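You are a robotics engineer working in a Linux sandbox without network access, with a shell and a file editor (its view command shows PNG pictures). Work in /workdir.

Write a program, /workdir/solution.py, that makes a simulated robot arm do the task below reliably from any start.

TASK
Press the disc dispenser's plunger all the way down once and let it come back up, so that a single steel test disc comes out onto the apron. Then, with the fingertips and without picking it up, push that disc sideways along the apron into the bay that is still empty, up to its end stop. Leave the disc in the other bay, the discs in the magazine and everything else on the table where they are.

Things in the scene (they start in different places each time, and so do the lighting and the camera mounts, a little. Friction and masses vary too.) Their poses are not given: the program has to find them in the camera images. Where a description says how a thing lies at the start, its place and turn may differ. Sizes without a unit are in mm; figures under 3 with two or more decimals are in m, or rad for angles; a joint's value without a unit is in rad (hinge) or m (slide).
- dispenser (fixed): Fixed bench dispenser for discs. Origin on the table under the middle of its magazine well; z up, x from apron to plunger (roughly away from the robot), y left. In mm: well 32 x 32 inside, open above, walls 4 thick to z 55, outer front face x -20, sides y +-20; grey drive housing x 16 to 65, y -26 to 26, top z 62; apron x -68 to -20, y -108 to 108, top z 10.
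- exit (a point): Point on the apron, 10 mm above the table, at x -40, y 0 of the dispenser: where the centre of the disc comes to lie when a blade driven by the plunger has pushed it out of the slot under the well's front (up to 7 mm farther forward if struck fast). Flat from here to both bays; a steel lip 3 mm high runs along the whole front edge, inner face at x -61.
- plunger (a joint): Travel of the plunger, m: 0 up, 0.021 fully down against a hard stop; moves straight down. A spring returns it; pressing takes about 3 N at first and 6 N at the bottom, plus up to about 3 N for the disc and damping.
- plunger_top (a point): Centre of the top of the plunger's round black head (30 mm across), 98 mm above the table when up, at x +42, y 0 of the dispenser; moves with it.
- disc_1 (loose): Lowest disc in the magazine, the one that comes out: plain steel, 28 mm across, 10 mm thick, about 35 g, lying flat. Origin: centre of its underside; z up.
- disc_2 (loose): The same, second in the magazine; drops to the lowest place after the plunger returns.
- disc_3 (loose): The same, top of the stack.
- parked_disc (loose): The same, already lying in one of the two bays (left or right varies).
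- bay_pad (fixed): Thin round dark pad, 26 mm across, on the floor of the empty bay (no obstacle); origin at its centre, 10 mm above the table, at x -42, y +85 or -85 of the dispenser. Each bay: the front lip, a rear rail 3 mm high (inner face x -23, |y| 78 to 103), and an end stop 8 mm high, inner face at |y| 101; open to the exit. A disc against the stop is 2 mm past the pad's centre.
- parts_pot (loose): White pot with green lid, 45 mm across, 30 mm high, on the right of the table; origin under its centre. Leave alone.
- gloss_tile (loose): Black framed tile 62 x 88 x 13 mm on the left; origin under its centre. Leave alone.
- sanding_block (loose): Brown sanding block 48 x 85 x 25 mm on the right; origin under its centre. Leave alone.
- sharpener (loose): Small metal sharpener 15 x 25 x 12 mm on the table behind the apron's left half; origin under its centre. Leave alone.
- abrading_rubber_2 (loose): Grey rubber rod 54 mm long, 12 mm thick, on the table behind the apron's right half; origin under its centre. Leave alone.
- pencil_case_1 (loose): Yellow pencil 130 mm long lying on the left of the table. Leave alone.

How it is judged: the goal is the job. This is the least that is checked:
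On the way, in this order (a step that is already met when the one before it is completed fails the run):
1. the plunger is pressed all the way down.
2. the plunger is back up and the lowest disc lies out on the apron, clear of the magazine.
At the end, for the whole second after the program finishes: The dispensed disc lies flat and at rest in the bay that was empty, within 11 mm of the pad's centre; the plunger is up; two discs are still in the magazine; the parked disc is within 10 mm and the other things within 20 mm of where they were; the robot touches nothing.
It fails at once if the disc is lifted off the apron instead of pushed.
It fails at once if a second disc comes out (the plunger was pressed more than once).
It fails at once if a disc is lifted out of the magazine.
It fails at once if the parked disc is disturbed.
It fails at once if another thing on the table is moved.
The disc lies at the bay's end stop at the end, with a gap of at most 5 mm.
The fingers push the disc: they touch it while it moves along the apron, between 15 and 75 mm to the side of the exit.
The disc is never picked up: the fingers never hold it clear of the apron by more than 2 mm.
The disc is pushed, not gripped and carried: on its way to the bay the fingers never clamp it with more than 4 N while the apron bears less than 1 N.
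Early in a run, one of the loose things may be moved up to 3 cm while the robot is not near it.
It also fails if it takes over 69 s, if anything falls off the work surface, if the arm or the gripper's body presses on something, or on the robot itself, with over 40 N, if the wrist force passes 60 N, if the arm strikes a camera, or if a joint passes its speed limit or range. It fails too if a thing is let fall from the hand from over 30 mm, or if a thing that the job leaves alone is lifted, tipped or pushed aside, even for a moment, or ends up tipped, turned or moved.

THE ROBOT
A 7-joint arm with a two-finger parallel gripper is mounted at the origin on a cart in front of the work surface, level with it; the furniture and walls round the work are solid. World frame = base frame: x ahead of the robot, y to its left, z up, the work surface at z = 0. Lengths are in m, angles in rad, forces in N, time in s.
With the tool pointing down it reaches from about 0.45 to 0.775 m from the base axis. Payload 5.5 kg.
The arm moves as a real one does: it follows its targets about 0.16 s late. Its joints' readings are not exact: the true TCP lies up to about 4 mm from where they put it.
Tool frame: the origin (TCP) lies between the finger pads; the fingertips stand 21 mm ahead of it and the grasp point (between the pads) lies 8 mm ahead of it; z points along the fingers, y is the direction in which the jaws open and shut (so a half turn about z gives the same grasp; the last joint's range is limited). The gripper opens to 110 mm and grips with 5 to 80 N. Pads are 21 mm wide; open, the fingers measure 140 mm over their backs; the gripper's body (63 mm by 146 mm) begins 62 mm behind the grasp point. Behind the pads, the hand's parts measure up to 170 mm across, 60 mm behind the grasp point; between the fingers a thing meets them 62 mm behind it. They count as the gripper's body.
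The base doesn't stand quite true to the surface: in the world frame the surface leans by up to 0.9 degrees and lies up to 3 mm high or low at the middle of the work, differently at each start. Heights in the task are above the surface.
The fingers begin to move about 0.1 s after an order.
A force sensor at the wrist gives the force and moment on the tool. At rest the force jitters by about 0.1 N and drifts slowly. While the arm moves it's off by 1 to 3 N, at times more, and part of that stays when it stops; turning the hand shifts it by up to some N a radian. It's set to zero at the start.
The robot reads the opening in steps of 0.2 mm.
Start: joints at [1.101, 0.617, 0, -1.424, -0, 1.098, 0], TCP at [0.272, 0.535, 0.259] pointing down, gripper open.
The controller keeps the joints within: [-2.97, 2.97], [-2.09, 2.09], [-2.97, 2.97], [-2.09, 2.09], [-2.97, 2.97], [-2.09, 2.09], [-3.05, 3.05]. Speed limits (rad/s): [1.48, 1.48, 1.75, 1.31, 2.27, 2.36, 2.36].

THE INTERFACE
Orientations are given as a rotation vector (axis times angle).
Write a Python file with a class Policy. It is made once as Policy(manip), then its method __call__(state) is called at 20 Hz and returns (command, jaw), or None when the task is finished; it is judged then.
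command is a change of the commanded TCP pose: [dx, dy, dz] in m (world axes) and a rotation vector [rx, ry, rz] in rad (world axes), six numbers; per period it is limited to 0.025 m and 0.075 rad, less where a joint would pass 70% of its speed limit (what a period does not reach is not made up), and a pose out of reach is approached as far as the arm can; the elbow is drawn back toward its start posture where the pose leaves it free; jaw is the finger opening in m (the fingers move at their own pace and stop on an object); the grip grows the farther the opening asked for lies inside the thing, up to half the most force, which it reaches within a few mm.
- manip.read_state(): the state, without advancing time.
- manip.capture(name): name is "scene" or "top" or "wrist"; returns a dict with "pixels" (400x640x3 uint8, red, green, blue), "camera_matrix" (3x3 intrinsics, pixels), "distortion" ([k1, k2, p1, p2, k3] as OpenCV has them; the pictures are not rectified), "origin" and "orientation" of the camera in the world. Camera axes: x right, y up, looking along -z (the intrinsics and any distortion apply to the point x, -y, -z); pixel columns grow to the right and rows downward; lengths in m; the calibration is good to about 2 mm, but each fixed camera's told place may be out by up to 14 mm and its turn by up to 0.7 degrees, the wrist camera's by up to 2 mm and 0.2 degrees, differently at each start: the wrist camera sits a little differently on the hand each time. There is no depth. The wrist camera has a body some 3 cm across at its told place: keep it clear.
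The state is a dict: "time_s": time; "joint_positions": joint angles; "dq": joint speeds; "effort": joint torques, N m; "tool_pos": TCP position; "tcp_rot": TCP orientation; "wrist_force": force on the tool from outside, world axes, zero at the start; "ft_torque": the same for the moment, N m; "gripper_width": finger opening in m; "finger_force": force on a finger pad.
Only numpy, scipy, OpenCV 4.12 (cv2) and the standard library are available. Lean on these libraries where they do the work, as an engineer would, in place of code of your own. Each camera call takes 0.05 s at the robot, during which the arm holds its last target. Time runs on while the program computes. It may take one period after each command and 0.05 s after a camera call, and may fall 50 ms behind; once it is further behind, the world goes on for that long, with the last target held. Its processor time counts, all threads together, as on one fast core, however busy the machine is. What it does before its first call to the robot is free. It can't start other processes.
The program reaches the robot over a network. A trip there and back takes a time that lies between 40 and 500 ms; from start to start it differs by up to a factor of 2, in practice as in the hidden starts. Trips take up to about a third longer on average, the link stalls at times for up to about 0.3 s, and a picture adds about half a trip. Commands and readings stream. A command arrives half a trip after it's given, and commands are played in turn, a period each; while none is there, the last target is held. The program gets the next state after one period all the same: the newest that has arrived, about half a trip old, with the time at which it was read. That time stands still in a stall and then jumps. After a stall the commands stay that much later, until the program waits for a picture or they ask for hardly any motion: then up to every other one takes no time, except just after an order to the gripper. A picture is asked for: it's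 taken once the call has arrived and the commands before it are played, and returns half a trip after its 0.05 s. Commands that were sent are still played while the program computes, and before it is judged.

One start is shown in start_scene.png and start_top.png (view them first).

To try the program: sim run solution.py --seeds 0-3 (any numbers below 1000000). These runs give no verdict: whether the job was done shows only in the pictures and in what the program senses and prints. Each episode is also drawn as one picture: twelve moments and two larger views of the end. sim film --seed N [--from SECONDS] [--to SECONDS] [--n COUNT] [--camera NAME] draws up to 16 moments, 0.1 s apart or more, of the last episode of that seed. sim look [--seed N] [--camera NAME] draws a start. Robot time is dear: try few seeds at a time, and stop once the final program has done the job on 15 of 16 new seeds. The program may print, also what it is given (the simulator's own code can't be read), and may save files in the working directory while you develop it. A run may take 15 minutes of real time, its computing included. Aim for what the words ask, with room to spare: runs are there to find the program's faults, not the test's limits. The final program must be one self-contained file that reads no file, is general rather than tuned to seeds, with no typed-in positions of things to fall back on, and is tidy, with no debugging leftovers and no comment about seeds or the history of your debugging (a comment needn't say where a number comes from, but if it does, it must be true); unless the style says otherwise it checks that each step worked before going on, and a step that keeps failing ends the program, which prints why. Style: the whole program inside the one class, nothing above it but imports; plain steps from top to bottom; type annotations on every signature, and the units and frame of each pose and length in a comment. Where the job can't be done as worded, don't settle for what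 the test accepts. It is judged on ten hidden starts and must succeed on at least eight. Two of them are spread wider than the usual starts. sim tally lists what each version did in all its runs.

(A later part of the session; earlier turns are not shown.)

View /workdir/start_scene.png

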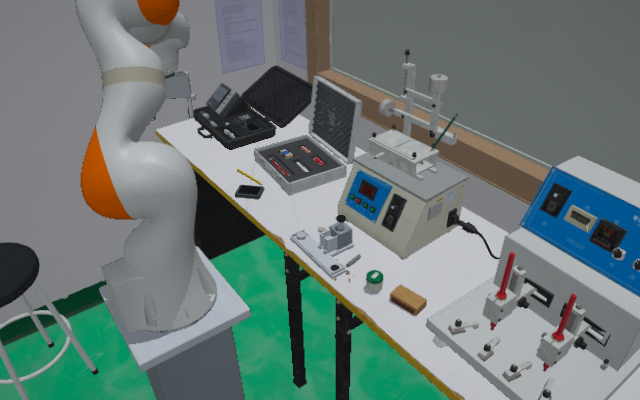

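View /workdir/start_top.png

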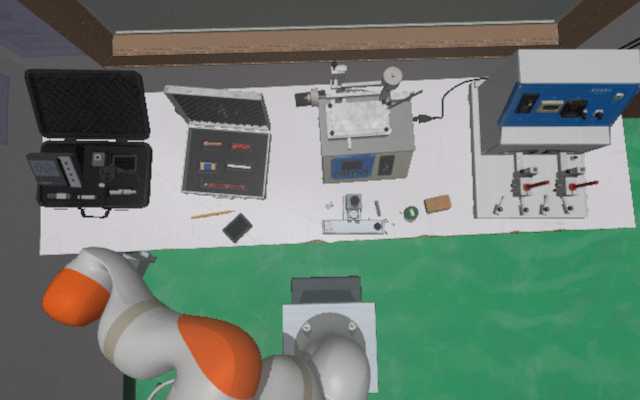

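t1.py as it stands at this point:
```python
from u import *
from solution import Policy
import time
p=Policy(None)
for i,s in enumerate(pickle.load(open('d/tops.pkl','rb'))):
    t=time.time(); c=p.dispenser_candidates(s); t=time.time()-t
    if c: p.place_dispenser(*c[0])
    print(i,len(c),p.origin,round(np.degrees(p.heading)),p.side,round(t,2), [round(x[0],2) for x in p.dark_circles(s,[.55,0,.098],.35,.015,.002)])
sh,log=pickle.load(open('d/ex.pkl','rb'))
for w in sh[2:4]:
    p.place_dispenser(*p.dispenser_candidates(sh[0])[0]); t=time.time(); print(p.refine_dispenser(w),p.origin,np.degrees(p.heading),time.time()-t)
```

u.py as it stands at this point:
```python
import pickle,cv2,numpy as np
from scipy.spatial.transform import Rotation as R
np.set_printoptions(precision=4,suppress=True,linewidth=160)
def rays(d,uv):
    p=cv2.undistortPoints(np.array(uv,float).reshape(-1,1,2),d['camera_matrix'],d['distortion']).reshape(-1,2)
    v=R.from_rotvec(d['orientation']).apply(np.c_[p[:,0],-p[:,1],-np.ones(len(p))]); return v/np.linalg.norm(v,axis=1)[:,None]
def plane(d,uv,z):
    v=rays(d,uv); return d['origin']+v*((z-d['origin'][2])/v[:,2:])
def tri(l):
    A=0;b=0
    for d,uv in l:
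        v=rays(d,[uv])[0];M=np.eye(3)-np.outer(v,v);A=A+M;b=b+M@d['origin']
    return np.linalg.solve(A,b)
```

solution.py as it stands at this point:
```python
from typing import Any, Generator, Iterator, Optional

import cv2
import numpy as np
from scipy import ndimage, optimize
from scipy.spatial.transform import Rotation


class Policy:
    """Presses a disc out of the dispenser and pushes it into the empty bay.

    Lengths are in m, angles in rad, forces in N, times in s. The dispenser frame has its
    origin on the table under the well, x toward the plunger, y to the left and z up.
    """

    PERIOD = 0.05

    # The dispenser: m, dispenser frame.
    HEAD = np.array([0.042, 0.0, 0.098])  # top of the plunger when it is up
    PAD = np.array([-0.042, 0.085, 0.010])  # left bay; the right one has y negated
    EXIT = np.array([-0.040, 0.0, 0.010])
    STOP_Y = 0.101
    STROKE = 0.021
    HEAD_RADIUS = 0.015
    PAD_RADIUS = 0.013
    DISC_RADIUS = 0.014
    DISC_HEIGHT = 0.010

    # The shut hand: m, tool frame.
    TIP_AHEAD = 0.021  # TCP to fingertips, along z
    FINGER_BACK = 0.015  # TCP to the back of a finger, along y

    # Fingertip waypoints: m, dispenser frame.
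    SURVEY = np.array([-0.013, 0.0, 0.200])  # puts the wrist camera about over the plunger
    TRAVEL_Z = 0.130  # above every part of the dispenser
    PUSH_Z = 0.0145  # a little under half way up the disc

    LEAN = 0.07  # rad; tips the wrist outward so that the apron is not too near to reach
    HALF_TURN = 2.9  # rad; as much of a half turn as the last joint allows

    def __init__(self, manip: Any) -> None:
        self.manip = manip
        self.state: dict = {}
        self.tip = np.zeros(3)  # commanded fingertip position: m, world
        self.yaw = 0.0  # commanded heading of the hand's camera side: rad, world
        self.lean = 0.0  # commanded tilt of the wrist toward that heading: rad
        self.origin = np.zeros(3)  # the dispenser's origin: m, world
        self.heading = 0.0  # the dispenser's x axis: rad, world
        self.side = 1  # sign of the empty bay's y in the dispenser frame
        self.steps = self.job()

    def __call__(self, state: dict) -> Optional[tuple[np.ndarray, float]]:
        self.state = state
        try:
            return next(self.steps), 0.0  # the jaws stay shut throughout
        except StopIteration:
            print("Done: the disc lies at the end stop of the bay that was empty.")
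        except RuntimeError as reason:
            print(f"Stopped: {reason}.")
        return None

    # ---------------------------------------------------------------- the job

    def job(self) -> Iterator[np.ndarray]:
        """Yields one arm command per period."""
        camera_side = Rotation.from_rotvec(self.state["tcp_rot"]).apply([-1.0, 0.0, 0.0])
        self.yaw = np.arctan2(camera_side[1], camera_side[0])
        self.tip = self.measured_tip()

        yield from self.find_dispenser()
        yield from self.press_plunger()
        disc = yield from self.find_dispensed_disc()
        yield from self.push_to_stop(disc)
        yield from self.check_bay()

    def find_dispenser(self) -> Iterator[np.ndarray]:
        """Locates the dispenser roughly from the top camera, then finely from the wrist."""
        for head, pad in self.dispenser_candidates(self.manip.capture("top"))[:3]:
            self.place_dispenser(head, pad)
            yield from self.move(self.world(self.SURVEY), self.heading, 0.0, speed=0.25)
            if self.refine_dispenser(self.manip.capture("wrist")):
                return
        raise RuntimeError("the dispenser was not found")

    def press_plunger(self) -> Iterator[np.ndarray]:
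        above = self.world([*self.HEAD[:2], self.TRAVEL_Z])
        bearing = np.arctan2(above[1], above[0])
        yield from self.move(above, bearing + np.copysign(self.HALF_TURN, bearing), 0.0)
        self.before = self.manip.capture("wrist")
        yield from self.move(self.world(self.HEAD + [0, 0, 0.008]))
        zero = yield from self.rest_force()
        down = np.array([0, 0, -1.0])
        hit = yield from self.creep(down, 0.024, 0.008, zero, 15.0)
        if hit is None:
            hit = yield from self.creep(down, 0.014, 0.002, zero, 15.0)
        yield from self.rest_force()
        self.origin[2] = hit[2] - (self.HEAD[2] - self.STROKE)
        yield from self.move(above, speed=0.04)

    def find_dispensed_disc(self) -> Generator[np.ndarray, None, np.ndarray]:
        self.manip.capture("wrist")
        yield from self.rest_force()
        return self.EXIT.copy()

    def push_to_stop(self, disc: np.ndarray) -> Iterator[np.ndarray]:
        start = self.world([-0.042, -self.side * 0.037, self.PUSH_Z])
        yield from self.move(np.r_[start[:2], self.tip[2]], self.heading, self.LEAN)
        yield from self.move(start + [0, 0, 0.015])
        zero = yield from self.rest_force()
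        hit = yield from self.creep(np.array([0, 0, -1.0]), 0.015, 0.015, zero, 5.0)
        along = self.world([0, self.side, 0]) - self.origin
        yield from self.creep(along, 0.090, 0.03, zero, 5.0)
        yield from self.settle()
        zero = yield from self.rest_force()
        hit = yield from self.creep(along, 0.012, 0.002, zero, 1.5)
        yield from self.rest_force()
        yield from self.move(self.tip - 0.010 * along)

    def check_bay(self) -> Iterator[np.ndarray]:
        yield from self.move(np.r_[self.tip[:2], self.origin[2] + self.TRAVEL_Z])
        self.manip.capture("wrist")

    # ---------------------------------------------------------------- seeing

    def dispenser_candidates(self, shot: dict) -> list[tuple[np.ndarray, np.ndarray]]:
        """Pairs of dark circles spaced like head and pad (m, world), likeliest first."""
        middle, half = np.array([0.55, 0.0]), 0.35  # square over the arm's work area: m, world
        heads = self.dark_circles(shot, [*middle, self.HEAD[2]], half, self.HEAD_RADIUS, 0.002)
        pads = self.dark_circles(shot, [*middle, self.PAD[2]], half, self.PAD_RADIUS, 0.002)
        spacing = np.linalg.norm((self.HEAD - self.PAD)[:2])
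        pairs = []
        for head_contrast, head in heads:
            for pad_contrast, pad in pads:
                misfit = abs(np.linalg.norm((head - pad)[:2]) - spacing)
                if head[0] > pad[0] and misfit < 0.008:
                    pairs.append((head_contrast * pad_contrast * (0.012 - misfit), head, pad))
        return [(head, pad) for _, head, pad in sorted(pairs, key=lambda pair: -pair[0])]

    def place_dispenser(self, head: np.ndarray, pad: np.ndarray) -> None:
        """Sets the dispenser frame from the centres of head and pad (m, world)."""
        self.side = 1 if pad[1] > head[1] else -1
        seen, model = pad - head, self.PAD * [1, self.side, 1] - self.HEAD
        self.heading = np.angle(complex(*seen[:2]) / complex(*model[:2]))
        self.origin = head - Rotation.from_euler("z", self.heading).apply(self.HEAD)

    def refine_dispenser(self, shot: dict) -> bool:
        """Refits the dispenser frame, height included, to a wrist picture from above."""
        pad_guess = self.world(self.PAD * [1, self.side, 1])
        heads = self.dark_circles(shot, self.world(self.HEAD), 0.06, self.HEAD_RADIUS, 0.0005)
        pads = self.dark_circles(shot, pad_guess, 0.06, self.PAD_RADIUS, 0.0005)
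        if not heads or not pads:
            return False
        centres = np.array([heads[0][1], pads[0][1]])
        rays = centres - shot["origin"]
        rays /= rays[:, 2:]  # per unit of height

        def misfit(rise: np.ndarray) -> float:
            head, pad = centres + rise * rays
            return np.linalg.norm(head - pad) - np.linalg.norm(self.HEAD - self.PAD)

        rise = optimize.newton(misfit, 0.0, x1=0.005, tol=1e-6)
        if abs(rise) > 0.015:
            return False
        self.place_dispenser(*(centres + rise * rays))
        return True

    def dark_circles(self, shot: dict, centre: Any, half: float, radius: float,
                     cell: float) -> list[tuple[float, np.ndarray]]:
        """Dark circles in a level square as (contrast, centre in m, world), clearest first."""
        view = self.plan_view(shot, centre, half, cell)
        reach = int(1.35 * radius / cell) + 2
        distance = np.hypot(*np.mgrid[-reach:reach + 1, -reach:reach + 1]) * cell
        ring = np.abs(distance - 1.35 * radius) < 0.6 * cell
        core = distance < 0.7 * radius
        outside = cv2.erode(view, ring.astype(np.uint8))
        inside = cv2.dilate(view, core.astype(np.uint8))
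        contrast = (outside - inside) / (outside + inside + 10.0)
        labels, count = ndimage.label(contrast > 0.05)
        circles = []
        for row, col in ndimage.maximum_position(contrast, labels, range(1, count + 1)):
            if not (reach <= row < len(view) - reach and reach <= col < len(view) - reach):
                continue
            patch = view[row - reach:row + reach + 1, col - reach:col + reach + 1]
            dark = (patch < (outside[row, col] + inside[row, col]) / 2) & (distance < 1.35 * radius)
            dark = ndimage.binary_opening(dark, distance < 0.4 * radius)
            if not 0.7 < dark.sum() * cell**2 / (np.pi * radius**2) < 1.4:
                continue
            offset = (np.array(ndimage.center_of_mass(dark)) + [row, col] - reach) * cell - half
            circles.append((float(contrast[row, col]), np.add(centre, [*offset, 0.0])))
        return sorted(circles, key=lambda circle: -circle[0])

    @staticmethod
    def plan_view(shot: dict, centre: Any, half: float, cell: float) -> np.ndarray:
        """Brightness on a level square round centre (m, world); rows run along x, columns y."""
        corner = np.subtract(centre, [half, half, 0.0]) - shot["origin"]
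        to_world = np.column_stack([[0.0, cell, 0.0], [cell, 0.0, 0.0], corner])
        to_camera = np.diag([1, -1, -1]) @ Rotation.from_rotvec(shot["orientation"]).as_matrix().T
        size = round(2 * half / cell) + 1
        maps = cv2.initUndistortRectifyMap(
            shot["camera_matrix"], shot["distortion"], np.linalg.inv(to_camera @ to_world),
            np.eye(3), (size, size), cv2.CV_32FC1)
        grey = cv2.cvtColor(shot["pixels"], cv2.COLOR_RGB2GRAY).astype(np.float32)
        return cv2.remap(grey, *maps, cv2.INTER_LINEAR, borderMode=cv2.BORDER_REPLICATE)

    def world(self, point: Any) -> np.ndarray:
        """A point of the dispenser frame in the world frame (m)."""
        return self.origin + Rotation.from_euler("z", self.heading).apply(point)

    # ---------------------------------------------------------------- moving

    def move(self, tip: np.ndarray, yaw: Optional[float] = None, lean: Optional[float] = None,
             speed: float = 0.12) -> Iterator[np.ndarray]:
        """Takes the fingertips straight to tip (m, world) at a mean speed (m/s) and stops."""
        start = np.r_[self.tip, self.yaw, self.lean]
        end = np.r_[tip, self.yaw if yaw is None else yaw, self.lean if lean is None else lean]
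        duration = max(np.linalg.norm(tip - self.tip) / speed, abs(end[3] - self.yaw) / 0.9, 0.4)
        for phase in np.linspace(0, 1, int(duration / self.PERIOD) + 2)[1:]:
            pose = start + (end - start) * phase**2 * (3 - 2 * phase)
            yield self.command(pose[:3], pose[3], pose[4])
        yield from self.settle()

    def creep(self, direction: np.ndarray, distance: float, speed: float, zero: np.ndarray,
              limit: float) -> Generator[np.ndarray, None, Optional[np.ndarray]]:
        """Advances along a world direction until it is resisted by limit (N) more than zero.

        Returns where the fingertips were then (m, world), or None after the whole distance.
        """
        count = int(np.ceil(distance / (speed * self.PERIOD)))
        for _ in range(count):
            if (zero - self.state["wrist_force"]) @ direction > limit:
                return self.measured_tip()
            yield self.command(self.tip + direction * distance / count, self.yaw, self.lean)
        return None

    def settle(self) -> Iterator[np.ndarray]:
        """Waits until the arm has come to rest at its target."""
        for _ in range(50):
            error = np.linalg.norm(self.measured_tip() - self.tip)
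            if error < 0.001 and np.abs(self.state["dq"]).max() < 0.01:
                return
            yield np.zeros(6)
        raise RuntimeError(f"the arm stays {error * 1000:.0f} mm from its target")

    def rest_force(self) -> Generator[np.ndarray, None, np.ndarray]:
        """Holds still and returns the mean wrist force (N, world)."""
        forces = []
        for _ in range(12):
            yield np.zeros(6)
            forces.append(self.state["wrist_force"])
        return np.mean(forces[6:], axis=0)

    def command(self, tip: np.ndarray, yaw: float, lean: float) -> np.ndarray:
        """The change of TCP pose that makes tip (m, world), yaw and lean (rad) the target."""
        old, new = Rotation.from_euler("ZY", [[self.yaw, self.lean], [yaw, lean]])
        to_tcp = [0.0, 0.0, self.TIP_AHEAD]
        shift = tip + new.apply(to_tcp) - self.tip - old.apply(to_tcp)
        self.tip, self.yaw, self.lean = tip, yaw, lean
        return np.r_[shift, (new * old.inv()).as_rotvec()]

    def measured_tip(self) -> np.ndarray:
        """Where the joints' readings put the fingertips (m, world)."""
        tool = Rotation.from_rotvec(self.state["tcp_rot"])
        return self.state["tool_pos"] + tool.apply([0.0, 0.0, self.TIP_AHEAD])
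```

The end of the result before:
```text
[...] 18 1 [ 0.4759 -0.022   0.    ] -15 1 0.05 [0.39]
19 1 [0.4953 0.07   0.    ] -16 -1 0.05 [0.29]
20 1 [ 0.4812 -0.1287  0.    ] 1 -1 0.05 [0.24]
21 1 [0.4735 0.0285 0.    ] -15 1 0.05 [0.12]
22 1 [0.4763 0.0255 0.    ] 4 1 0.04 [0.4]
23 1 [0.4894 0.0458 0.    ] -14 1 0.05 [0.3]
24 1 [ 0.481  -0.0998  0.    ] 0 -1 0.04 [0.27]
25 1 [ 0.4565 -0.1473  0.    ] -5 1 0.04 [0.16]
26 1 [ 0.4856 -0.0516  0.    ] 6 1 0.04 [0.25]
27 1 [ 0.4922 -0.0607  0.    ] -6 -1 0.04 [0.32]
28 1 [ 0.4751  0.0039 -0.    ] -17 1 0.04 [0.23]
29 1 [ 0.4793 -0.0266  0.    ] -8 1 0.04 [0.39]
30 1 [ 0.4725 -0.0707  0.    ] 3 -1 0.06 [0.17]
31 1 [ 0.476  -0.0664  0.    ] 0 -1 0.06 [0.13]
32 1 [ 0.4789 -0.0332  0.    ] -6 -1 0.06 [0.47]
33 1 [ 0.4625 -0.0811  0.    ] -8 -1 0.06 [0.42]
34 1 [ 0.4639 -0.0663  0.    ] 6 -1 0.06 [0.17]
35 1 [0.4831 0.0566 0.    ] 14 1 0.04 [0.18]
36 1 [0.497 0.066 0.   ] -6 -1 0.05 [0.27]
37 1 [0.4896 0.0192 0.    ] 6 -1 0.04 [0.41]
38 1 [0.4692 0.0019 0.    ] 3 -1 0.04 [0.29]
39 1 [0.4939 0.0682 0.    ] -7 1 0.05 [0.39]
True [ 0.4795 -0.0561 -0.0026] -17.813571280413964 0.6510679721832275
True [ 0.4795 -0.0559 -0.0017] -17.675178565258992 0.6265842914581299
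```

```bash
cd /workdir; sed -i 's/RADIUS, 0.0005)/RADIUS, 0.001)/; s/contrast > 0.05/contrast > 0.03/' solution.py; python3 t1.py | awk '{print $2}' | xargs; python3 t1.py | tail -2; cat solution.py tail.py > dev.py; sim run dev.py --seeds 1
cat > show.py <<'E'
from u import *
import sys,glob,os
f=f'd/{sys.argv[1]}.pkl' if len(sys.argv)>1 else max(glob.glob('d/??????.pkl'),key=os.path.getmtime)
D=pickle.load(open(f,'rb')); Q=R.from_euler('z',D['heading']).inv(); last=None
for i,s in enumerate(D['log']):
    ph=s['ph']
    if ph!=last or (ph and ph[-1] in('creep','rest_force') and i%2==0):
        print(f"{s['time_s']:.2f}",'/'.join(ph),(Q.apply(s['cmd']-D['origin'])*1e3).round(1),(Q.apply(s['tip']-D['origin'])*1e3).round(2),Q.apply(s['wrist_force']).round(1),round(s['finger_force'],1),s['joint_positions'][[3,6]].round(2))
    last=ph
ims=[d['pixels'][...,::-1] for d in D['shots'] if d['name']=='wrist']
ims+= [0*ims[0]]*(len(ims)%2)
cv2.imwrite('m.png',np.vstack([np.hstack(ims[i:i+2]) for i in range(0,len(ims),2)]))
E
python3 show.py
```

View /workdir/m.png

```text
1 1 1 1 1 1 1 1 1 1 1 1 1 1 1 1 1 1 1 1 1 1 1 1 1 1 1 1 1 1 1 1 1 1 1 1 1 1 1 1 [ [
True [ 0.4796 -0.0561 -0.0027] -17.917244032586456 0.06865453720092773
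True [ 0.4795 -0.0557 -0.0013] -17.540182287610612 0.06761455535888672
seed 1: ran (6.29 s)
  peaks (forces smoothed over 0.04 s; joint_speed as a share of its limit): {'wrist_N': 1.61, 'joint_speed': 0.43}
  printed:
    Stopped: the arm stays 0 mm from its target.
    tag 8fa621 origin [0.4516 0.1186 0.    ] heading 14.9 side 1
seed 1 drawn, picture: /workdir/pics/film_3_1.png
1 run
0.00 find_dispenser/move [-67.1 447.7 237.4] [-67.23 448.66 237.5 ] [0. 0. 0.] 0.0 [-1.42 -0.  ]
2.15 find_dispenser/move/settle [-13.  -0. 200.] [-21.92  80.6  206.74] [ 0.8  1.1 -0.6] 0.0 [-1.92 -0.07]
4.67  [-13.  -0. 200.] [-12.97  -0.04 200.02] [-0.5  0.4 -0.2] 0.0 [-1.92 -0.08]
Traceback (most recent call last):
  File "/workdir/show.py", line 11, in <module>
    ims+= [0*ims[0]]*(len(ims)%2)
             ~~~^^^
IndexError: list index out of range
```

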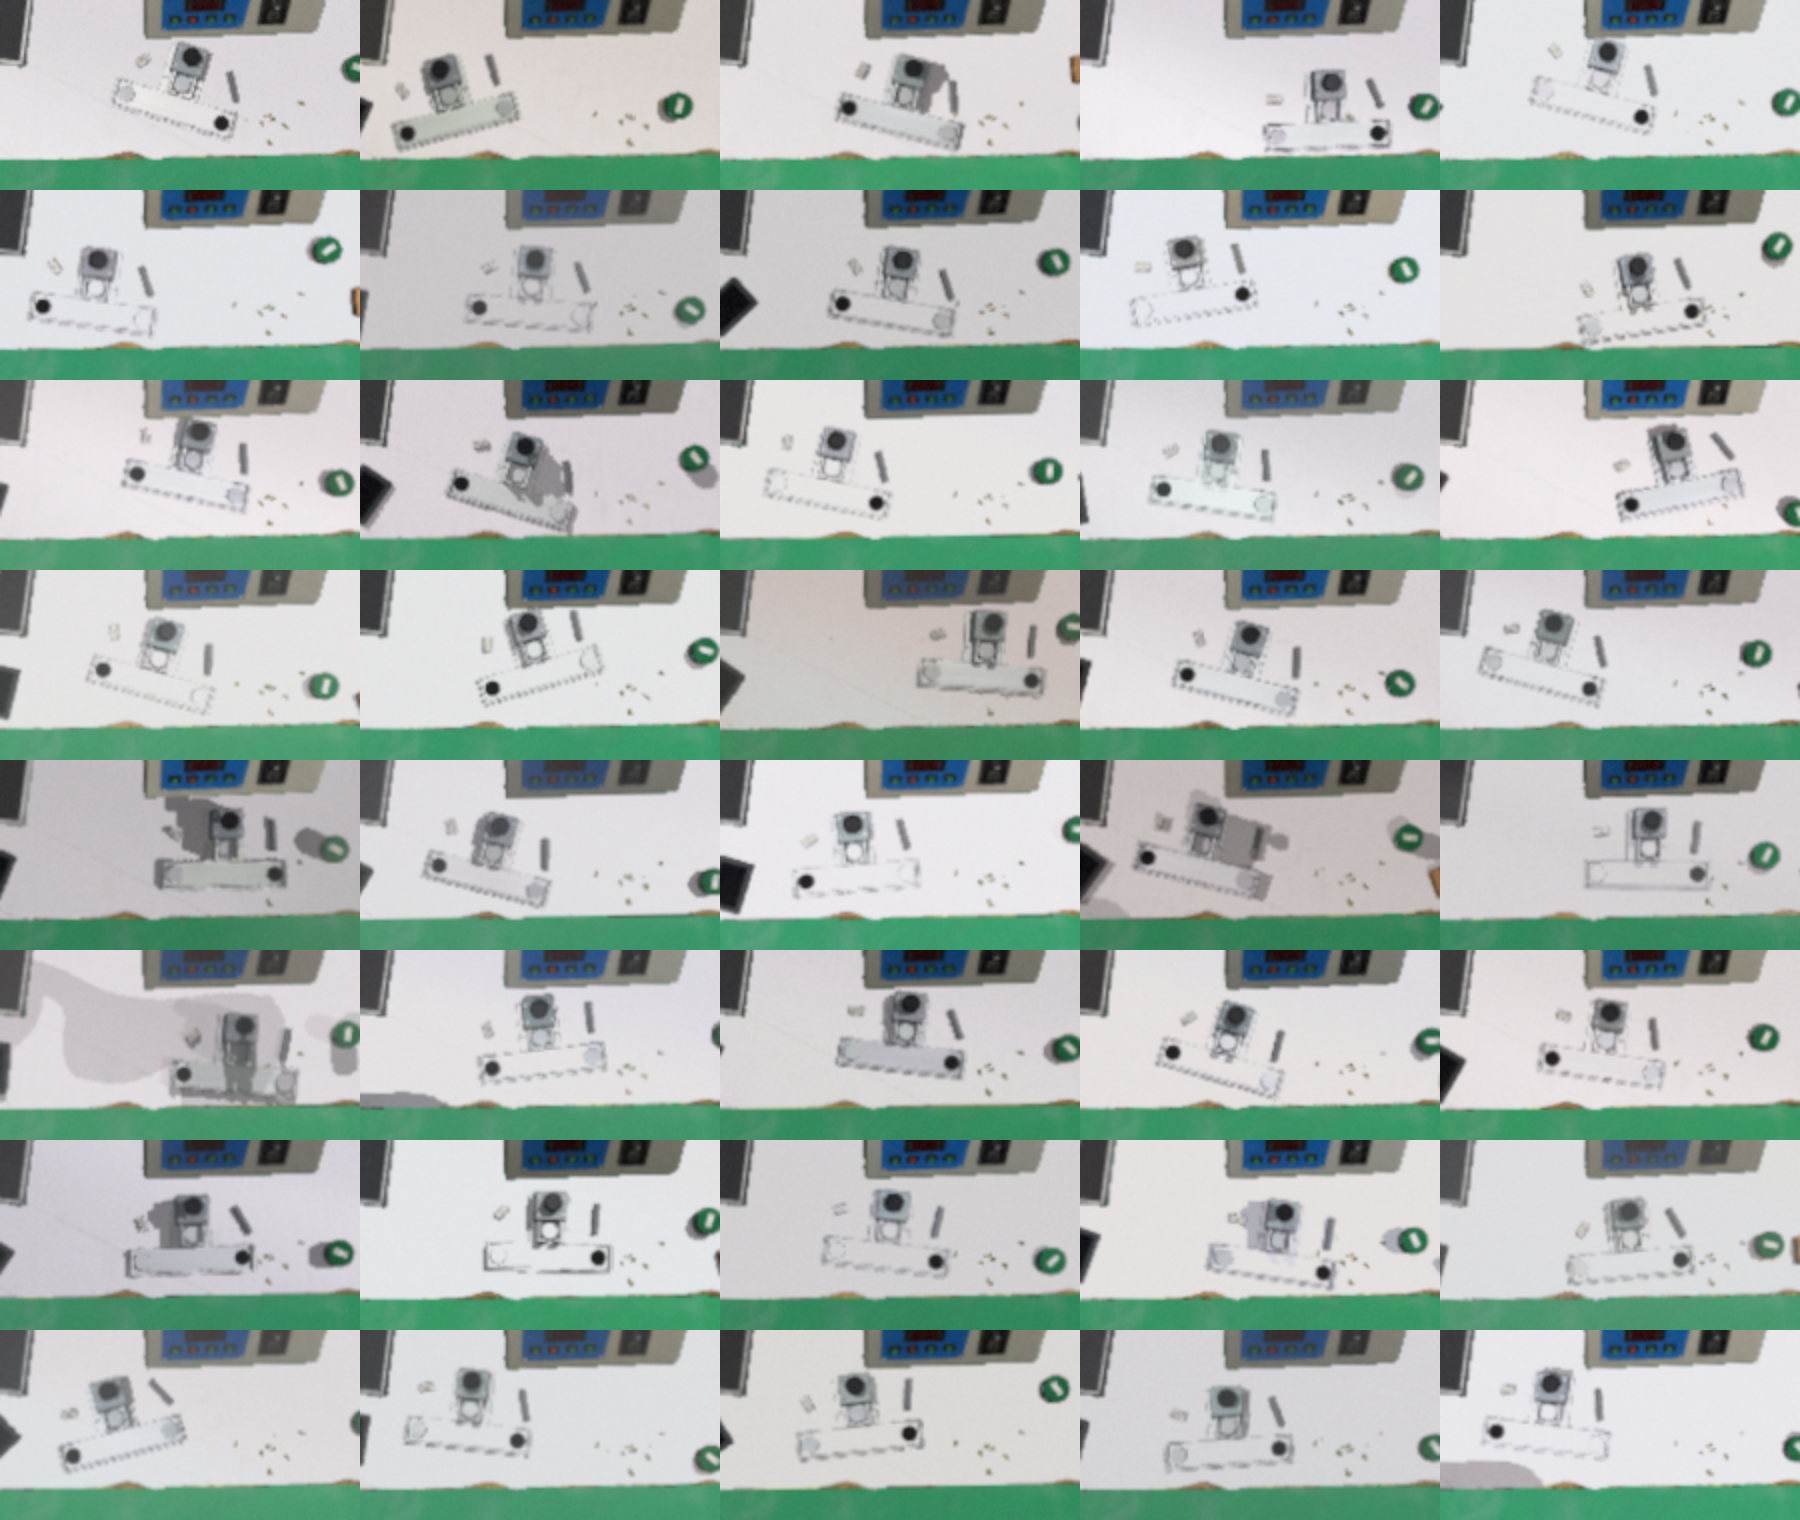

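```bash
cd /workdir; python3 - <<'E'
s=open('solution.py').read()
s=s.replace('''        for _ in range(50):
            error = np.linalg.norm(self.measured_tip() - self.tip)
            if error < 0.001 and np.abs(self.state["dq"]).max() < 0.01:
                return
''','''        arrived = 0
        for _ in range(50):
            error = np.linalg.norm(self.measured_tip() - self.tip)
            arrived = arrived + 1 if error < 0.001 else 0
            if arrived == 3:
                return
''')
open('solution.py','w').write(s)
E
cat solution.py tail.py > dev.py; sim run dev.py --seeds 1; python3 show.py
```

View /workdir/m.png

```text
seed 1: ran (36.68 s)
  peaks (forces smoothed over 0.04 s; joint_speed as a share of its limit): {'wrist_N': 50.26, 'joint_speed': 0.5}
  printed:
    Done: the disc lies at the end stop of the bay that was empty.
    tag 8fa621 origin [ 0.4589  0.1026 -0.0018] heading 16.2 side 1
seed 1 drawn, picture: /workdir/pics/film_4_1.png
1 run
0.00 find_dispenser/move [-59.1 466.6 239.2] [-59.21 467.52 239.26] [0. 0. 0.] 0.0 [-1.42 -0.  ]
2.15 find_dispenser/move/settle [-15.5  17.7 201.8] [-22.52  98.5  208.51] [ 0.9  1.1 -0.6] 0.0 [-1.92 -0.07]
2.88 press_plunger/move [-15.4  17.7 201.7] [-15.45  17.79 201.79] [-0.3  0.4 -0.2] 0.0 [-1.92 -0.12]
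6.53 press_plunger/move/settle [ 42.    0.  129.7] [ 37.95   1.21 134.78] [ 0.6  1.  -0. ] 0.0 [-1.8  -2.49]
7.05 press_plunger/move [ 42.    0.  128.9] [ 41.85   0.02 129.8 ] [ 0.7  0.7 -0.1] 0.0 [-1.78 -2.69]
8.04 press_plunger/move/settle [ 42.    0.  105.7] [ 41.99  -0.04 128.9 ] [-0.   1.   0.6] 0.0 [-1.78 -2.73]
8.66 press_plunger/rest_force [ 42.    0.  105.7] [ 41.94  -0.03 105.92] [0. 1. 0.] 0.0 [-1.79 -2.75]
8.76 press_plunger/rest_force [ 42.    0.  105.7] [ 41.95   0.   105.78] [0.2 1.  0.2] 0.0 [-1.79 -2.76]
8.85 press_plunger/rest_force [ 42.    0.  105.7] [ 41.94  -0.01 105.73] [0.2 1.  0.2] 0.0 [-1.79 -2.76]
8.93 press_plunger/rest_force [ 42.    0.  105.7] [ 41.97   0.01 105.74] [0.1 1.  0.3] 0.0 [-1.79 -2.76]
9.04 press_plunger/rest_force [ 42.    0.  105.7] [ 41.96  -0.01 105.74] [0.1 1.  0.2] 0.0 [-1.79 -2.77]
9.15 press_plunger/rest_force [ 42.    0.  105.7] [ 41.99  -0.02 105.73] [0.2 1.  0.2] 0.0 [-1.79 -2.77]
9.25 press_plunger/creep [ 42.    0.  105.3] [ 41.97  -0.02 105.74] [0.2 1.  0.2] 0.0 [-1.79 -2.78]
9.29 press_plunger/creep [ 42.    0.  104.5] [ 41.95  -0.01 105.72] [0.1 1.1 0.2] 0.0 [-1.79 -2.78]
9.45 press_plunger/creep [ 42.    0.  103.7] [ 41.96  -0.01 105.71] [0.1 1.  0.2] 0.0 [-1.79 -2.78]
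9.55 press_plunger/creep [ 42.    0.  102.9] [ 41.96   0.01 105.71] [0.2 1.  0.2] 0.0 [-1.79 -2.79]
9.66 press_plunger/creep [ 42.    0.  102.1] [ 41.95   0.   105.69] [0.  0.9 0.4] 0.0 [-1.79 -2.79]
9.74 press_plunger/creep [ 42.    0.  101.3] [ 41.99   0.01 105.42] [0.3 0.9 0.6] 0.0 [-1.79 -2.79]
9.85 press_plunger/creep [ 42.    0.  100.5] [ 41.97  -0.04 104.71] [-0.   0.9  0.4] 0.0 [-1.79 -2.79]
9.93 press_plunger/creep [42.   0.  99.7] [ 41.98  -0.01 104.07] [0.1 1.  0. ] 0.0 [-1.79 -2.8 ]
10.01 press_plunger/creep [42.   0.  98.9] [ 41.96  -0.01 103.49] [0.1 0.9 0. ] 0.0 [-1.79 -2.8 ]
10.12 press_plunger/creep [42.   0.  98.1] [ 41.94   0.01 102.55] [0.3 0.8 0.4] 0.0 [-1.79 -2.8 ]
10.23 press_plunger/creep [42.   0.  97.3] [ 41.99   0.01 101.69] [0.3 0.7 0.4] 0.0 [-1.79 -2.8 ]
10.31 press_plunger/creep [42.   0.  96.5] [ 41.97   0.03 101.1 ] [0.6 0.5 0.1] 0.0 [-1.79 -2.8 ]
10.45 press_plunger/creep [42.   0.  95.7] [41.95 -0.01 99.95] [0.4 0.9 0.6] 0.0 [-1.79 -2.81]
10.55 press_plunger/creep [42.   0.  94.9] [41.98 -0.04 99.16] [0.4 0.8 0. ] 0.0 [-1.79 -2.81]
10.65 press_plunger/creep [42.   0.  94.1] [41.98  0.01 98.35] [ 0.5  0.8 -0.1] 0.0 [-1.79 -2.81]
10.73 press_plunger/creep [42.   0.  93.3] [41.94  0.01 97.7 ] [-0.4  0.8  2.8] 1.4 [-1.79 -2.81]
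10.83 press_plunger/creep [42.   0.  92.5] [41.94  0.01 96.92] [-0.6  1.3  3.1] 1.4 [-1.79 -2.81]
10.95 press_plunger/creep [42.   0.  91.7] [41.94 -0.04 96.01] [-0.5  1.2  3.7] 1.7 [-1.79 -2.82]
11.04 press_plunger/creep [42.   0.  90.9] [41.95 -0.   95.29] [-1.   0.9  3.8] 1.8 [-1.79 -2.82]
11.16 press_plunger/creep [42.   0.  90.1] [41.92  0.   94.34] [-1.   1.   3.7] 2.0 [-1.79 -2.82]
11.23 press_plunger/creep [42.   0.  89.3] [41.93 -0.03 93.74] [-1.3  1.1  4.2] 2.0 [-1.79 -2.82]
11.35 press_plunger/creep [42.   0.  88.5] [41.93 -0.01 92.82] [-1.2  1.2  4.1] 2.0 [-1.79 -2.82]
11.43 press_plunger/creep [42.   0.  87.7] [41.91 -0.01 92.22] [-1.4  1.   4. ] 2.1 [-1.79 -2.82]
11.56 press_plunger/creep [42.   0.  86.9] [41.87  0.   91.14] [-1.6  0.9  4.5] 2.2 [-1.79 -2.82]
11.64 press_plunger/creep [42.   0.  86.1] [41.89 -0.03 90.49] [-1.8  0.9  4.4] 2.2 [-1.79 -2.83]
11.75 press_plunger/creep [42.   0.  85.3] [41.88 -0.   89.61] [-1.9  1.   4.5] 2.2 [-1.79 -2.83]
11.85 press_plunger/creep [42.   0.  84.5] [41.86  0.01 88.82] [-2.4  1.   4.9] 2.3 [-1.79 -2.83]
11.96 press_plunger/creep [42.   0.  83.7] [41.85  0.03 87.94] [-2.   0.9  4.7] 2.3 [-1.79 -2.83]
12.05 press_plunger/creep [42.   0.  82.9] [41.83  0.02 87.21] [-2.1  0.9  4.6] 2.3 [-1.79 -2.83]
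12.12 press_plunger/creep [42.   0.  82.1] [41.85  0.   86.6 ] [-2.1  1.   4.6] 2.3 [-1.79 -2.83]
12.19 press_plunger/creep [42.   0.  81.6] [41.83  0.03 86.08] [-2.5  1.4  5. ] 2.3 [-1.79 -2.83]
12.31 press_plunger/creep [42.   0.  81.4] [41.81 -0.02 85.13] [-2.5  1.3  5.1] 2.4 [-1.79 -2.83]
12.43 press_plunger/creep [42.   0.  81.2] [41.79  0.06 84.12] [-2.9  1.   5.4] 2.5 [-1.79 -2.83]
12.54 press_plunger/creep [42.  0. 81.] [41.82  0.03 83.27] [-3.1  1.5  5.6] 2.5 [-1.79 -2.83]
12.65 press_plunger/creep [42.   0.  80.8] [41.8  -0.   82.42] [-2.9  1.6  5.7] 2.6 [-1.79 -2.84]
12.76 press_plunger/creep [42.   0.  80.6] [41.75  0.02 81.82] [-3.3  1.6  5.7] 2.6 [-1.79 -2.84]
12.85 press_plunger/creep [42.   0.  80.4] [41.75  0.04 81.54] [-3.1  1.6  5.6] 2.6 [-1.79 -2.84]
12.94 press_plunger/creep [42.   0.  80.2] [41.77  0.04 81.35] [-3.   1.6  5.5] 2.6 [-1.79 -2.84]
13.03 press_plunger/creep [42.  0. 80.] [41.75 -0.   81.16] [-3.3  1.6  5.6] 2.6 [-1.79 -2.84]
13.14 press_plunger/creep [42.   0.  79.8] [41.77  0.01 80.94] [-3.2  1.6  5.6] 2.6 [-1.79 -2.84]
13.24 press_plunger/creep [42.   0.  79.6] [41.75 -0.   80.72] [-3.2  1.5  5.6] 2.6 [-1.79 -2.84]
13.31 press_plunger/creep [42.   0.  79.4] [41.75  0.06 80.59] [-3.1  1.6  5.6] 2.6 [-1.79 -2.84]
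13.45 press_plunger/creep [42.   0.  79.2] [41.74  0.03 80.32] [-3.4  1.3  5.7] 2.6 [-1.79 -2.84]
13.54 press_plunger/creep [42.  0. 79.] [41.75  0.05 80.13] [-3.3  1.5  5.7] 2.6 [-1.79 -2.84]
13.62 press_plunger/creep [42.   0.  78.8] [41.76 -0.01 79.96] [-3.2  1.5  5.7] 2.7 [-1.79 -2.84]
13.75 press_plunger/creep [42.   0.  78.6] [41.74  0.01 79.73] [-3.2  1.5  5.6] 2.7 [-1.79 -2.84]
13.82 press_plunger/creep [42.   0.  78.4] [41.75 -0.   79.56] [-3.2  1.5  5.3] 2.7 [-1.79 -2.85]
13.95 press_plunger/creep [42.   0.  78.2] [41.72  0.02 79.3 ] [-3.5  1.7  5.4] 2.7 [-1.79 -2.85]
14.02 press_plunger/creep [42.  0. 78.] [41.74  0.01 79.18] [-3.4  1.5  5.3] 2.7 [-1.79 -2.85]
14.14 press_plunger/creep [42.   0.  77.8] [41.74  0.02 78.93] [-3.5  1.6  5.6] 2.7 [-1.79 -2.85]
14.26 press_plunger/creep [42.   0.  77.6] [41.74  0.03 78.7 ] [-3.5  1.5  5.7] 2.7 [-1.79 -2.85]
14.34 press_plunger/creep [42.   0.  77.4] [41.72  0.04 78.53] [-3.6  1.7  5.7] 2.7 [-1.79 -2.85]
14.46 press_plunger/creep [42.   0.  77.2] [41.72  0.06 78.27] [-3.7  1.8  5.5] 2.8 [-1.79 -2.85]
14.53 press_plunger/creep [42.  0. 77.] [41.72  0.01 78.14] [-3.7  1.7  5.5] 2.8 [-1.79 -2.85]
14.59 press_plunger/creep [42.   0.  76.8] [41.7   0.04 78.01] [-3.6  1.7  5.6] 2.8 [-1.79 -2.85]
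14.74 press_plunger/creep [42.   0.  76.6] [41.71  0.01 77.72] [-3.7  1.6  5.8] 2.8 [-1.79 -2.85]
14.85 press_plunger/creep [42.   0.  76.4] [41.73 -0.01 77.5 ] [-3.7  1.7  5.9] 2.8 [-1.79 -2.85]
14.93 press_plunger/creep [42.   0.  76.2] [41.7   0.01 77.37] [-3.8  1.6  5.7] 2.8 [-1.79 -2.85]
15.04 press_plunger/creep [42.  0. 76.] [41.68  0.01 77.11] [-4.2  1.6  7.7] 3.9 [-1.79 -2.85]
15.12 press_plunger/creep [42.   0.  75.8] [41.71  0.04 77.04] [-5.8  1.7 13.5] 6.7 [-1.79 -2.85]
15.20 press_plunger/rest_force [42.   0.  75.8] [41.74  0.04 77.  ] [-7.   1.7 18. ] 9.0 [-1.79 -2.85]
15.25 press_plunger/rest_force [42.   0.  75.8] [41.71  0.02 76.94] [-7.9  1.9 21.3] 10.6 [-1.79 -2.85]
15.32 press_plunger/rest_force [42.   0.  75.8] [41.74  0.05 76.88] [-9.2  2.  26.1] 13.1 [-1.79 -2.85]
15.45 press_plunger/rest_force [42.   0.  75.8] [41.77  0.03 76.79] [-11.5   2.   34.4] 17.2 [-1.79 -2.85]
15.53 press_plunger/rest_force [42.   0.  75.8] [41.76  0.04 76.71] [-13.    2.2  39.9] 20.0 [-1.79 -2.86]
15.65 press_plunger/rest_force [42.   0.  75.8] [41.8   0.02 76.66] [-14.8   2.3  45.9] 23.0 [-1.79 -2.86]
15.74 press_plunger/rest_force [42.   0.  75.8] [41.78  0.   76.62] [-15.2   2.4  47.2] 23.6 [-1.79 -2.86]
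15.79 press_plunger/move [42.  0. 76.] [41.78 -0.01 76.64] [-15.3   2.3  47.5] 23.7 [-1.79 -2.86]
17.16 press_plunger/move/settle [ 42.    0.  129.7] [ 42.    -0.02 115.36] [0.7 1.5 0.2] 0.0 [-1.79 -2.87]
17.71 find_dispensed_disc/rest_force [ 42.    0.  129.7] [ 41.96  -0.01 129.59] [ 0.4  1.1 -0.2] 0.0 [-1.78 -2.87]
18.24 find_dispensed_disc/rest_force [ 42.    0.  129.7] [ 41.96  -0.01 129.72] [0.3 1.1 0. ] 0.0 [-1.78 -2.87]
18.36 find_dispensed_disc/rest_force [ 42.    0.  129.7] [ 41.96  -0.01 129.73] [ 0.3  1.1 -0.1] 0.0 [-1.78 -2.87]
18.43 find_dispensed_disc/rest_force [ 42.    0.  129.7] [ 41.95   0.03 129.73] [ 0.3  1.1 -0. ] 0.0 [-1.78 -2.87]
18.54 find_dispensed_disc/rest_force [ 42.    0.  129.7] [ 41.96   0.04 129.73] [0.3 1.1 0. ] 0.0 [-1.78 -2.87]
18.66 find_dispensed_disc/rest_force [ 42.    0.  129.7] [ 41.96  -0.06 129.72] [ 0.3  1.  -0.1] 0.0 [-1.78 -2.87]
18.74 find_dispensed_disc/rest_force [ 42.    0.  129.7] [ 41.96  -0.03 129.71] [ 0.2  1.1 -0.1] 0.0 [-1.78 -2.87]
18.79 push_to_stop/move [ 41.9  -0.  129.7] [ 41.97   0.01 129.73] [ 0.2  1.  -0.2] 0.0 [-1.78 -2.87]
22.00 push_to_stop/move/settle [-42.  -37.  129.7] [-36.96 -34.84 129.7 ] [-0.3  0.1 -0.5] 0.0 [-1.96 -0.62]
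22.40 push_to_stop/move [-42.  -37.  128.7] [-41.64 -36.86 129.71] [-0.2  0.3  0.2] 0.0 [-1.97 -0.48]
23.23 push_to_stop/move/settle [-42.  -37.   29.5] [-41.72 -37.11  89.82] [ 0.  -0.1  0.7] 0.0 [-1.98 -0.48]
23.91 push_to_stop/rest_force [-42.  -37.   29.5] [-42.02 -37.03  29.67] [-0.2 -0.  -0. ] 0.0 [-1.97 -0.48]
23.94 push_to_stop/rest_force [-42.  -37.   29.5] [-42.   -37.04  29.6 ] [ 0.1 -0.  -0. ] 0.0 [-1.97 -0.48]
24.06 push_to_stop/rest_force [-42.  -37.   29.5] [-41.97 -37.08  29.55] [-0.1  0.1 -0.1] 0.0 [-1.97 -0.48]
24.15 push_to_stop/rest_force [-42.  -37.   29.5] [-41.99 -37.02  29.52] [-0.2 -0.  -0. ] 0.0 [-1.97 -0.48]
24.23 push_to_stop/rest_force [-42.  -37.   29.5] [-41.96 -37.    29.52] [-0.2  0.   0. ] 0.0 [-1.97 -0.48]
24.36 push_to_stop/rest_force [-42.  -37.   29.5] [-42.   -37.01  29.51] [-0.2 -0.1 -0. ] 0.0 [-1.97 -0.48]
24.45 push_to_stop/rest_force [-42.  -37.   29.5] [-41.98 -37.04  29.51] [-0.2  0.   0.1] 0.0 [-1.97 -0.48]
24.50 push_to_stop/creep [-42.  -37.   28.7] [-41.98 -37.03  29.52] [-0.1  0.  -0. ] 0.0 [-1.97 -0.48]
24.54 push_to_stop/creep [-42. -37.  28.] [-41.98 -37.06  29.51] [-0.1 -0.1 -0. ] 0.0 [-1.97 -0.48]
24.62 push_to_stop/creep [-42.  -37.   26.5] [-42.   -37.05  29.51] [-0.2  0.1 -0. ] 0.0 [-1.97 -0.48]
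24.70 push_to_stop/creep [-42. -37.  25.] [-41.98 -37.04  29.51] [-0.2  0.   0.1] 0.0 [-1.97 -0.48]
24.80 push_to_stop/creep [-42.  -37.   23.5] [-41.97 -37.    29.5 ] [-0.2  0.1 -0. ] 0.0 [-1.97 -0.48]
24.94 push_to_stop/creep [-42. -37.  22.] [-41.97 -36.98  28.98] [0. 0. 0.] 0.0 [-1.97 -0.48]
25.04 push_to_stop/creep [-42.  -37.   20.5] [-41.97 -37.02  27.81] [-0.1  0.   0.2] 0.0 [-1.97 -0.47]
25.14 push_to_stop/creep [-42. -37.  19.] [-41.98 -37.05  26.41] [0.3 0.1 0.5] 0.0 [-1.97 -0.47]
25.25 push_to_stop/creep [-42.  -37.   17.5] [-42.02 -37.03  24.79] [-0.1  0.3  0.4] 0.0 [-1.97 -0.46]
25.34 push_to_stop/creep [-42. -37.  16.] [-41.96 -37.02  23.46] [-0.2  0.2  0. ] 0.0 [-1.97 -0.46]
25.45 push_to_stop/creep [-42.  -37.   14.5] [-42.01 -37.02  21.97] [-0.3 -0.   0.1] 0.0 [-1.97 -0.45]
25.52 push_to_stop/creep [-42.  -34.   14.5] [-41.96 -37.04  20.92] [-0.2  0.  -0.2] 0.0 [-1.97 -0.45]
25.65 push_to_stop/creep [-42.  -31.   14.5] [-41.98 -37.02  19.07] [-0.3  0.2 -0.1] 0.0 [-1.96 -0.45]
25.71 push_to_stop/creep [-42.  -28.   14.5] [-41.96 -37.04  18.2 ] [ 0.2 -0.2 -0.1] 0.0 [-1.96 -0.44]
25.83 push_to_stop/creep [-42.  -25.   14.5] [-42.   -37.03  16.31] [0.1 0.2 0.6] 0.0 [-1.96 -0.44]
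25.93 push_to_stop/creep [-42.  -22.   14.5] [-41.98 -36.56  15.2 ] [ 0.1 -0.1 -0. ] 0.0 [-1.96 -0.44]
26.02 push_to_stop/creep [-42.  -19.   14.5] [-41.98 -34.52  14.7 ] [ 0.  -0.2  0. ] 0.0 [-1.96 -0.43]
26.13 push_to_stop/creep [-42.  -16.   14.5] [-41.99 -31.55  14.55] [-0.7 -0.3 -0.2] 0.2 [-1.96 -0.42]
26.24 push_to_stop/creep [-42.  -13.   14.5] [-41.98 -28.41  14.51] [ 0.3 -0.3 -0.2] 0.1 [-1.97 -0.4 ]
26.36 push_to_stop/creep [-42.  -10.   14.5] [-41.98 -24.89  14.5 ] [-0.1 -0.1 -0.1] 0.1 [-1.97 -0.39]
26.43 push_to_stop/creep [-42.   -7.   14.5] [-41.95 -22.66  14.51] [-0.4 -0.4 -0.3] 0.1 [-1.97 -0.38]
26.53 push_to_stop/creep [-42.   -4.   14.5] [-41.95 -19.66  14.53] [-0.6 -0.5 -0.2] 0.1 [-1.97 -0.37]
26.65 push_to_stop/creep [-42.   -1.   14.5] [-41.96 -16.23  14.51] [-0.3 -0.3  0.6] 0.1 [-1.97 -0.36]
26.75 push_to_stop/creep [-42.    2.   14.5] [-41.98 -13.11  14.5 ] [-0.7 -0.1  0.2] 0.1 [-1.97 -0.35]
26.80 push_to_stop/creep [-42.    5.   14.5] [-41.97 -11.64  14.52] [-0.7 -0.3  0.5] 0.1 [-1.97 -0.35]
26.93 push_to_stop/creep [-42.    8.   14.5] [-41.99  -8.01  14.51] [-0.1  0.   0.8] 0.1 [-1.97 -0.34]
27.04 push_to_stop/creep [-42.   11.   14.5] [-41.96  -4.61  14.51] [-0.3  0.3  0.7] 0.1 [-1.97 -0.33]
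27.16 push_to_stop/creep [-42.   14.   14.5] [-41.96  -1.91  14.52] [ 0.  -0.4  0.2] 0.1 [-1.97 -0.32]
27.23 push_to_stop/creep [-42.   17.   14.5] [-41.97  -0.38  14.52] [-0.2 -0.2  0.3] 0.1 [-1.97 -0.31]
27.35 push_to_stop/creep [-42.   20.   14.5] [-41.97   2.69  14.52] [-0.4 -0.1  0.2] 0.1 [-1.97 -0.3 ]
27.43 push_to_stop/creep [-42.   23.   14.5] [-41.97   4.85  14.51] [-0.   0.   0.2] 0.1 [-1.97 -0.29]
27.55 push_to_stop/creep [-42.   26.   14.5] [-41.96   8.61  14.51] [-0.1 -0.6  0.2] 0.1 [-1.98 -0.28]
27.65 push_to_stop/creep [-42.   29.   14.5] [-41.97  11.6   14.51] [-0.1 -0.4  0. ] 0.1 [-1.98 -0.27]
27.75 push_to_stop/creep [-42.   32.   14.5] [-41.96  14.59  14.52] [-0.5  0.3  0.4] 0.1 [-1.98 -0.26]
27.83 push_to_stop/creep [-42.   35.   14.5] [-41.96  17.1   14.51] [-0.1 -0.   0.5] 0.1 [-1.98 -0.25]
27.94 push_to_stop/creep [-42.   38.   14.5] [-41.95  20.35  14.51] [-0.2 -0.1  0.3] 0.1 [-1.98 -0.24]
28.04 push_to_stop/creep [-42.   41.   14.5] [-41.99  23.36  14.5 ] [ 0.1 -0.1  0.1] 0.1 [-1.98 -0.23]
28.12 push_to_stop/creep [-42.   44.   14.5] [-41.97  25.6   14.51] [ 0.3 -0.   0.4] 0.1 [-1.98 -0.22]
28.25 push_to_stop/creep [-42.   47.   14.5] [-41.95  29.58  14.53] [-0.1 -0.4  0.1] 0.1 [-1.98 -0.21]
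28.33 push_to_stop/creep [-42.   50.   14.5] [-41.96  32.12  14.51] [ 0.2 -0.6  0. ] 0.1 [-1.98 -0.2 ]
28.43 push_to_stop/creep [-42.   53.   14.5] [-42.    35.09  14.5 ] [-0.4 -0.6 -0.1] 0.1 [-1.98 -0.2 ]
28.48 push_to_stop/settle [-42.   53.   14.5] [-41.98  36.59  14.52] [ 0.1 -0.3  0.4] 0.1 [-1.98 -0.19]
29.20 push_to_stop/rest_force [-42.   53.   14.5] [-41.99  52.84  14.5 ] [0.1 0.2 0.1] 0.1 [-1.98 -0.14]
29.23 push_to_stop/rest_force [-42.   53.   14.5] [-41.96  52.89  14.51] [0.  0.1 0. ] 0.1 [-1.98 -0.14]
29.33 push_to_stop/rest_force [-42.   53.   14.5] [-41.99  52.95  14.49] [-0.   0.   0.1] 0.1 [-1.98 -0.14]
29.46 push_to_stop/rest_force [-42.   53.   14.5] [-41.95  52.99  14.53] [0.1 0.1 0.2] 0.1 [-1.98 -0.14]
29.54 push_to_stop/rest_force [-42.   53.   14.5] [-42.01  52.97  14.51] [0.  0.  0.2] 0.1 [-1.98 -0.14]
29.65 push_to_stop/rest_force [-42.   53.   14.5] [-41.96  52.96  14.51] [0.  0.1 0.1] 0.1 [-1.98 -0.14]
29.74 push_to_stop/rest_force [-42.   53.   14.5] [-41.97  52.97  14.52] [0.  0.1 0.1] 0.1 [-1.98 -0.14]
29.79 push_to_stop/creep [-42.   53.1  14.5] [-41.96  52.98  14.52] [0.1 0.1 0.1] 0.1 [-1.98 -0.14]
29.84 push_to_stop/creep [-42.   53.2  14.5] [-42.   53.   14.5] [-0.   0.   0.1] 0.1 [-1.98 -0.14]
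29.94 push_to_stop/creep [-42.   53.4  14.5] [-41.98  52.96  14.52] [0.  0.1 0.2] 0.1 [-1.98 -0.14]
30.05 push_to_stop/creep [-42.   53.6  14.5] [-41.98  52.98  14.51] [-0.   0.1  0.2] 0.1 [-1.98 -0.14]
30.15 push_to_stop/creep [-42.   53.8  14.5] [-41.95  52.98  14.53] [-0.   0.1  0.2] 0.1 [-1.98 -0.14]
30.23 push_to_stop/creep [-42.   54.   14.5] [-41.98  53.01  14.51] [0.  0.1 0.1] 0.1 [-1.98 -0.14]
30.34 push_to_stop/creep [-42.   54.2  14.5] [-41.96  53.15  14.52] [0.1 0.1 0. ] 0.1 [-1.98 -0.14]
30.46 push_to_stop/creep [-42.   54.4  14.5] [-41.96  53.36  14.52] [0.2 0.1 0. ] 0.0 [-1.98 -0.13]
30.55 push_to_stop/creep [-42.   54.6  14.5] [-41.95  53.57  14.52] [0.1 0.4 0.1] 0.1 [-1.97 -0.13]
30.65 push_to_stop/creep [-42.   54.8  14.5] [-41.97  53.74  14.51] [0.1 0.3 0.3] 0.1 [-1.97 -0.13]
30.74 push_to_stop/creep [-42.   55.   14.5] [-41.96  53.9   14.51] [-0.   0.3  0.1] 0.1 [-1.97 -0.13]
30.85 push_to_stop/creep [-42.   55.2  14.5] [-41.98  54.12  14.51] [-0.   0.2  0.2] 0.1 [-1.97 -0.12]
30.94 push_to_stop/creep [-42.   55.4  14.5] [-41.97  54.35  14.51] [ 0.1  0.1 -0.1] 0.1 [-1.97 -0.12]
31.02 push_to_stop/creep [-42.   55.6  14.5] [-42.    54.54  14.51] [-0.   0.  -0.1] 0.1 [-1.97 -0.12]
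31.13 push_to_stop/creep [-42.   55.8  14.5] [-41.97  54.76  14.52] [0.1 0.1 0. ] 0.1 [-1.97 -0.11]
31.25 push_to_stop/creep [-42.   56.   14.5] [-41.95  54.99  14.53] [0.  0.1 0.3] 0.1 [-1.97 -0.11]
31.35 push_to_stop/creep [-42.   56.2  14.5] [-42.    55.19  14.51] [-0.1 -0.   0.3] 0.1 [-1.97 -0.1 ]
31.45 push_to_stop/creep [-42.   56.4  14.5] [-41.98  55.4   14.5 ] [-0.3 -0.1  0.3] 0.1 [-1.97 -0.1 ]
31.56 push_to_stop/rest_force [-42.   56.5  14.5] [-41.96  55.55  14.52] [-0.1 -1.4  0.5] 0.7 [-1.97 -0.09]
31.62 push_to_stop/rest_force [-42.   56.5  14.5] [-41.98  55.65  14.5 ] [-0.3 -2.4  0.3] 1.2 [-1.97 -0.09]
31.74 push_to_stop/rest_force [-42.   56.5  14.5] [-41.96  55.74  14.51] [-0.4 -4.7  0.7] 2.3 [-1.97 -0.09]
31.85 push_to_stop/rest_force [-42.   56.5  14.5] [-41.93  55.83  14.52] [-0.4 -6.5  0.7] 3.3 [-1.97 -0.08]
31.92 push_to_stop/rest_force [-42.   56.5  14.5] [-41.97  55.9   14.51] [-0.3 -7.8  0.8] 4.0 [-1.97 -0.08]
32.02 push_to_stop/rest_force [-42.   56.5  14.5] [-41.98  55.94  14.48] [-0.4 -8.6  0.9] 4.4 [-1.97 -0.08]
32.12 push_to_stop/move [-42.   56.2  14.5] [-41.95  55.97  14.52] [-0.4 -8.9  1. ] 4.5 [-1.97 -0.08]
32.60 push_to_stop/move/settle [-42.   46.5  14.5] [-41.95  55.66  14.52] [-0.3 -4.6  0.6] 2.4 [-1.97 -0.08]
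33.15 check_bay/move [-42.   46.5  15.3] [-41.98  46.65  14.5 ] [-0.5  0.2  0.3] 0.0 [-1.98 -0.08]
34.14 check_bay/move/settle [-42.   46.5 130. ] [-41.73  46.53  77.42] [-0.4 -0.3 -0.5] 0.0 [-1.99 -0.05]
34.73  [-42.   46.5 130. ] [-41.93  46.49 129.68] [-0.4 -0.1  0.1] 0.0 [-1.98 -0.03]
```

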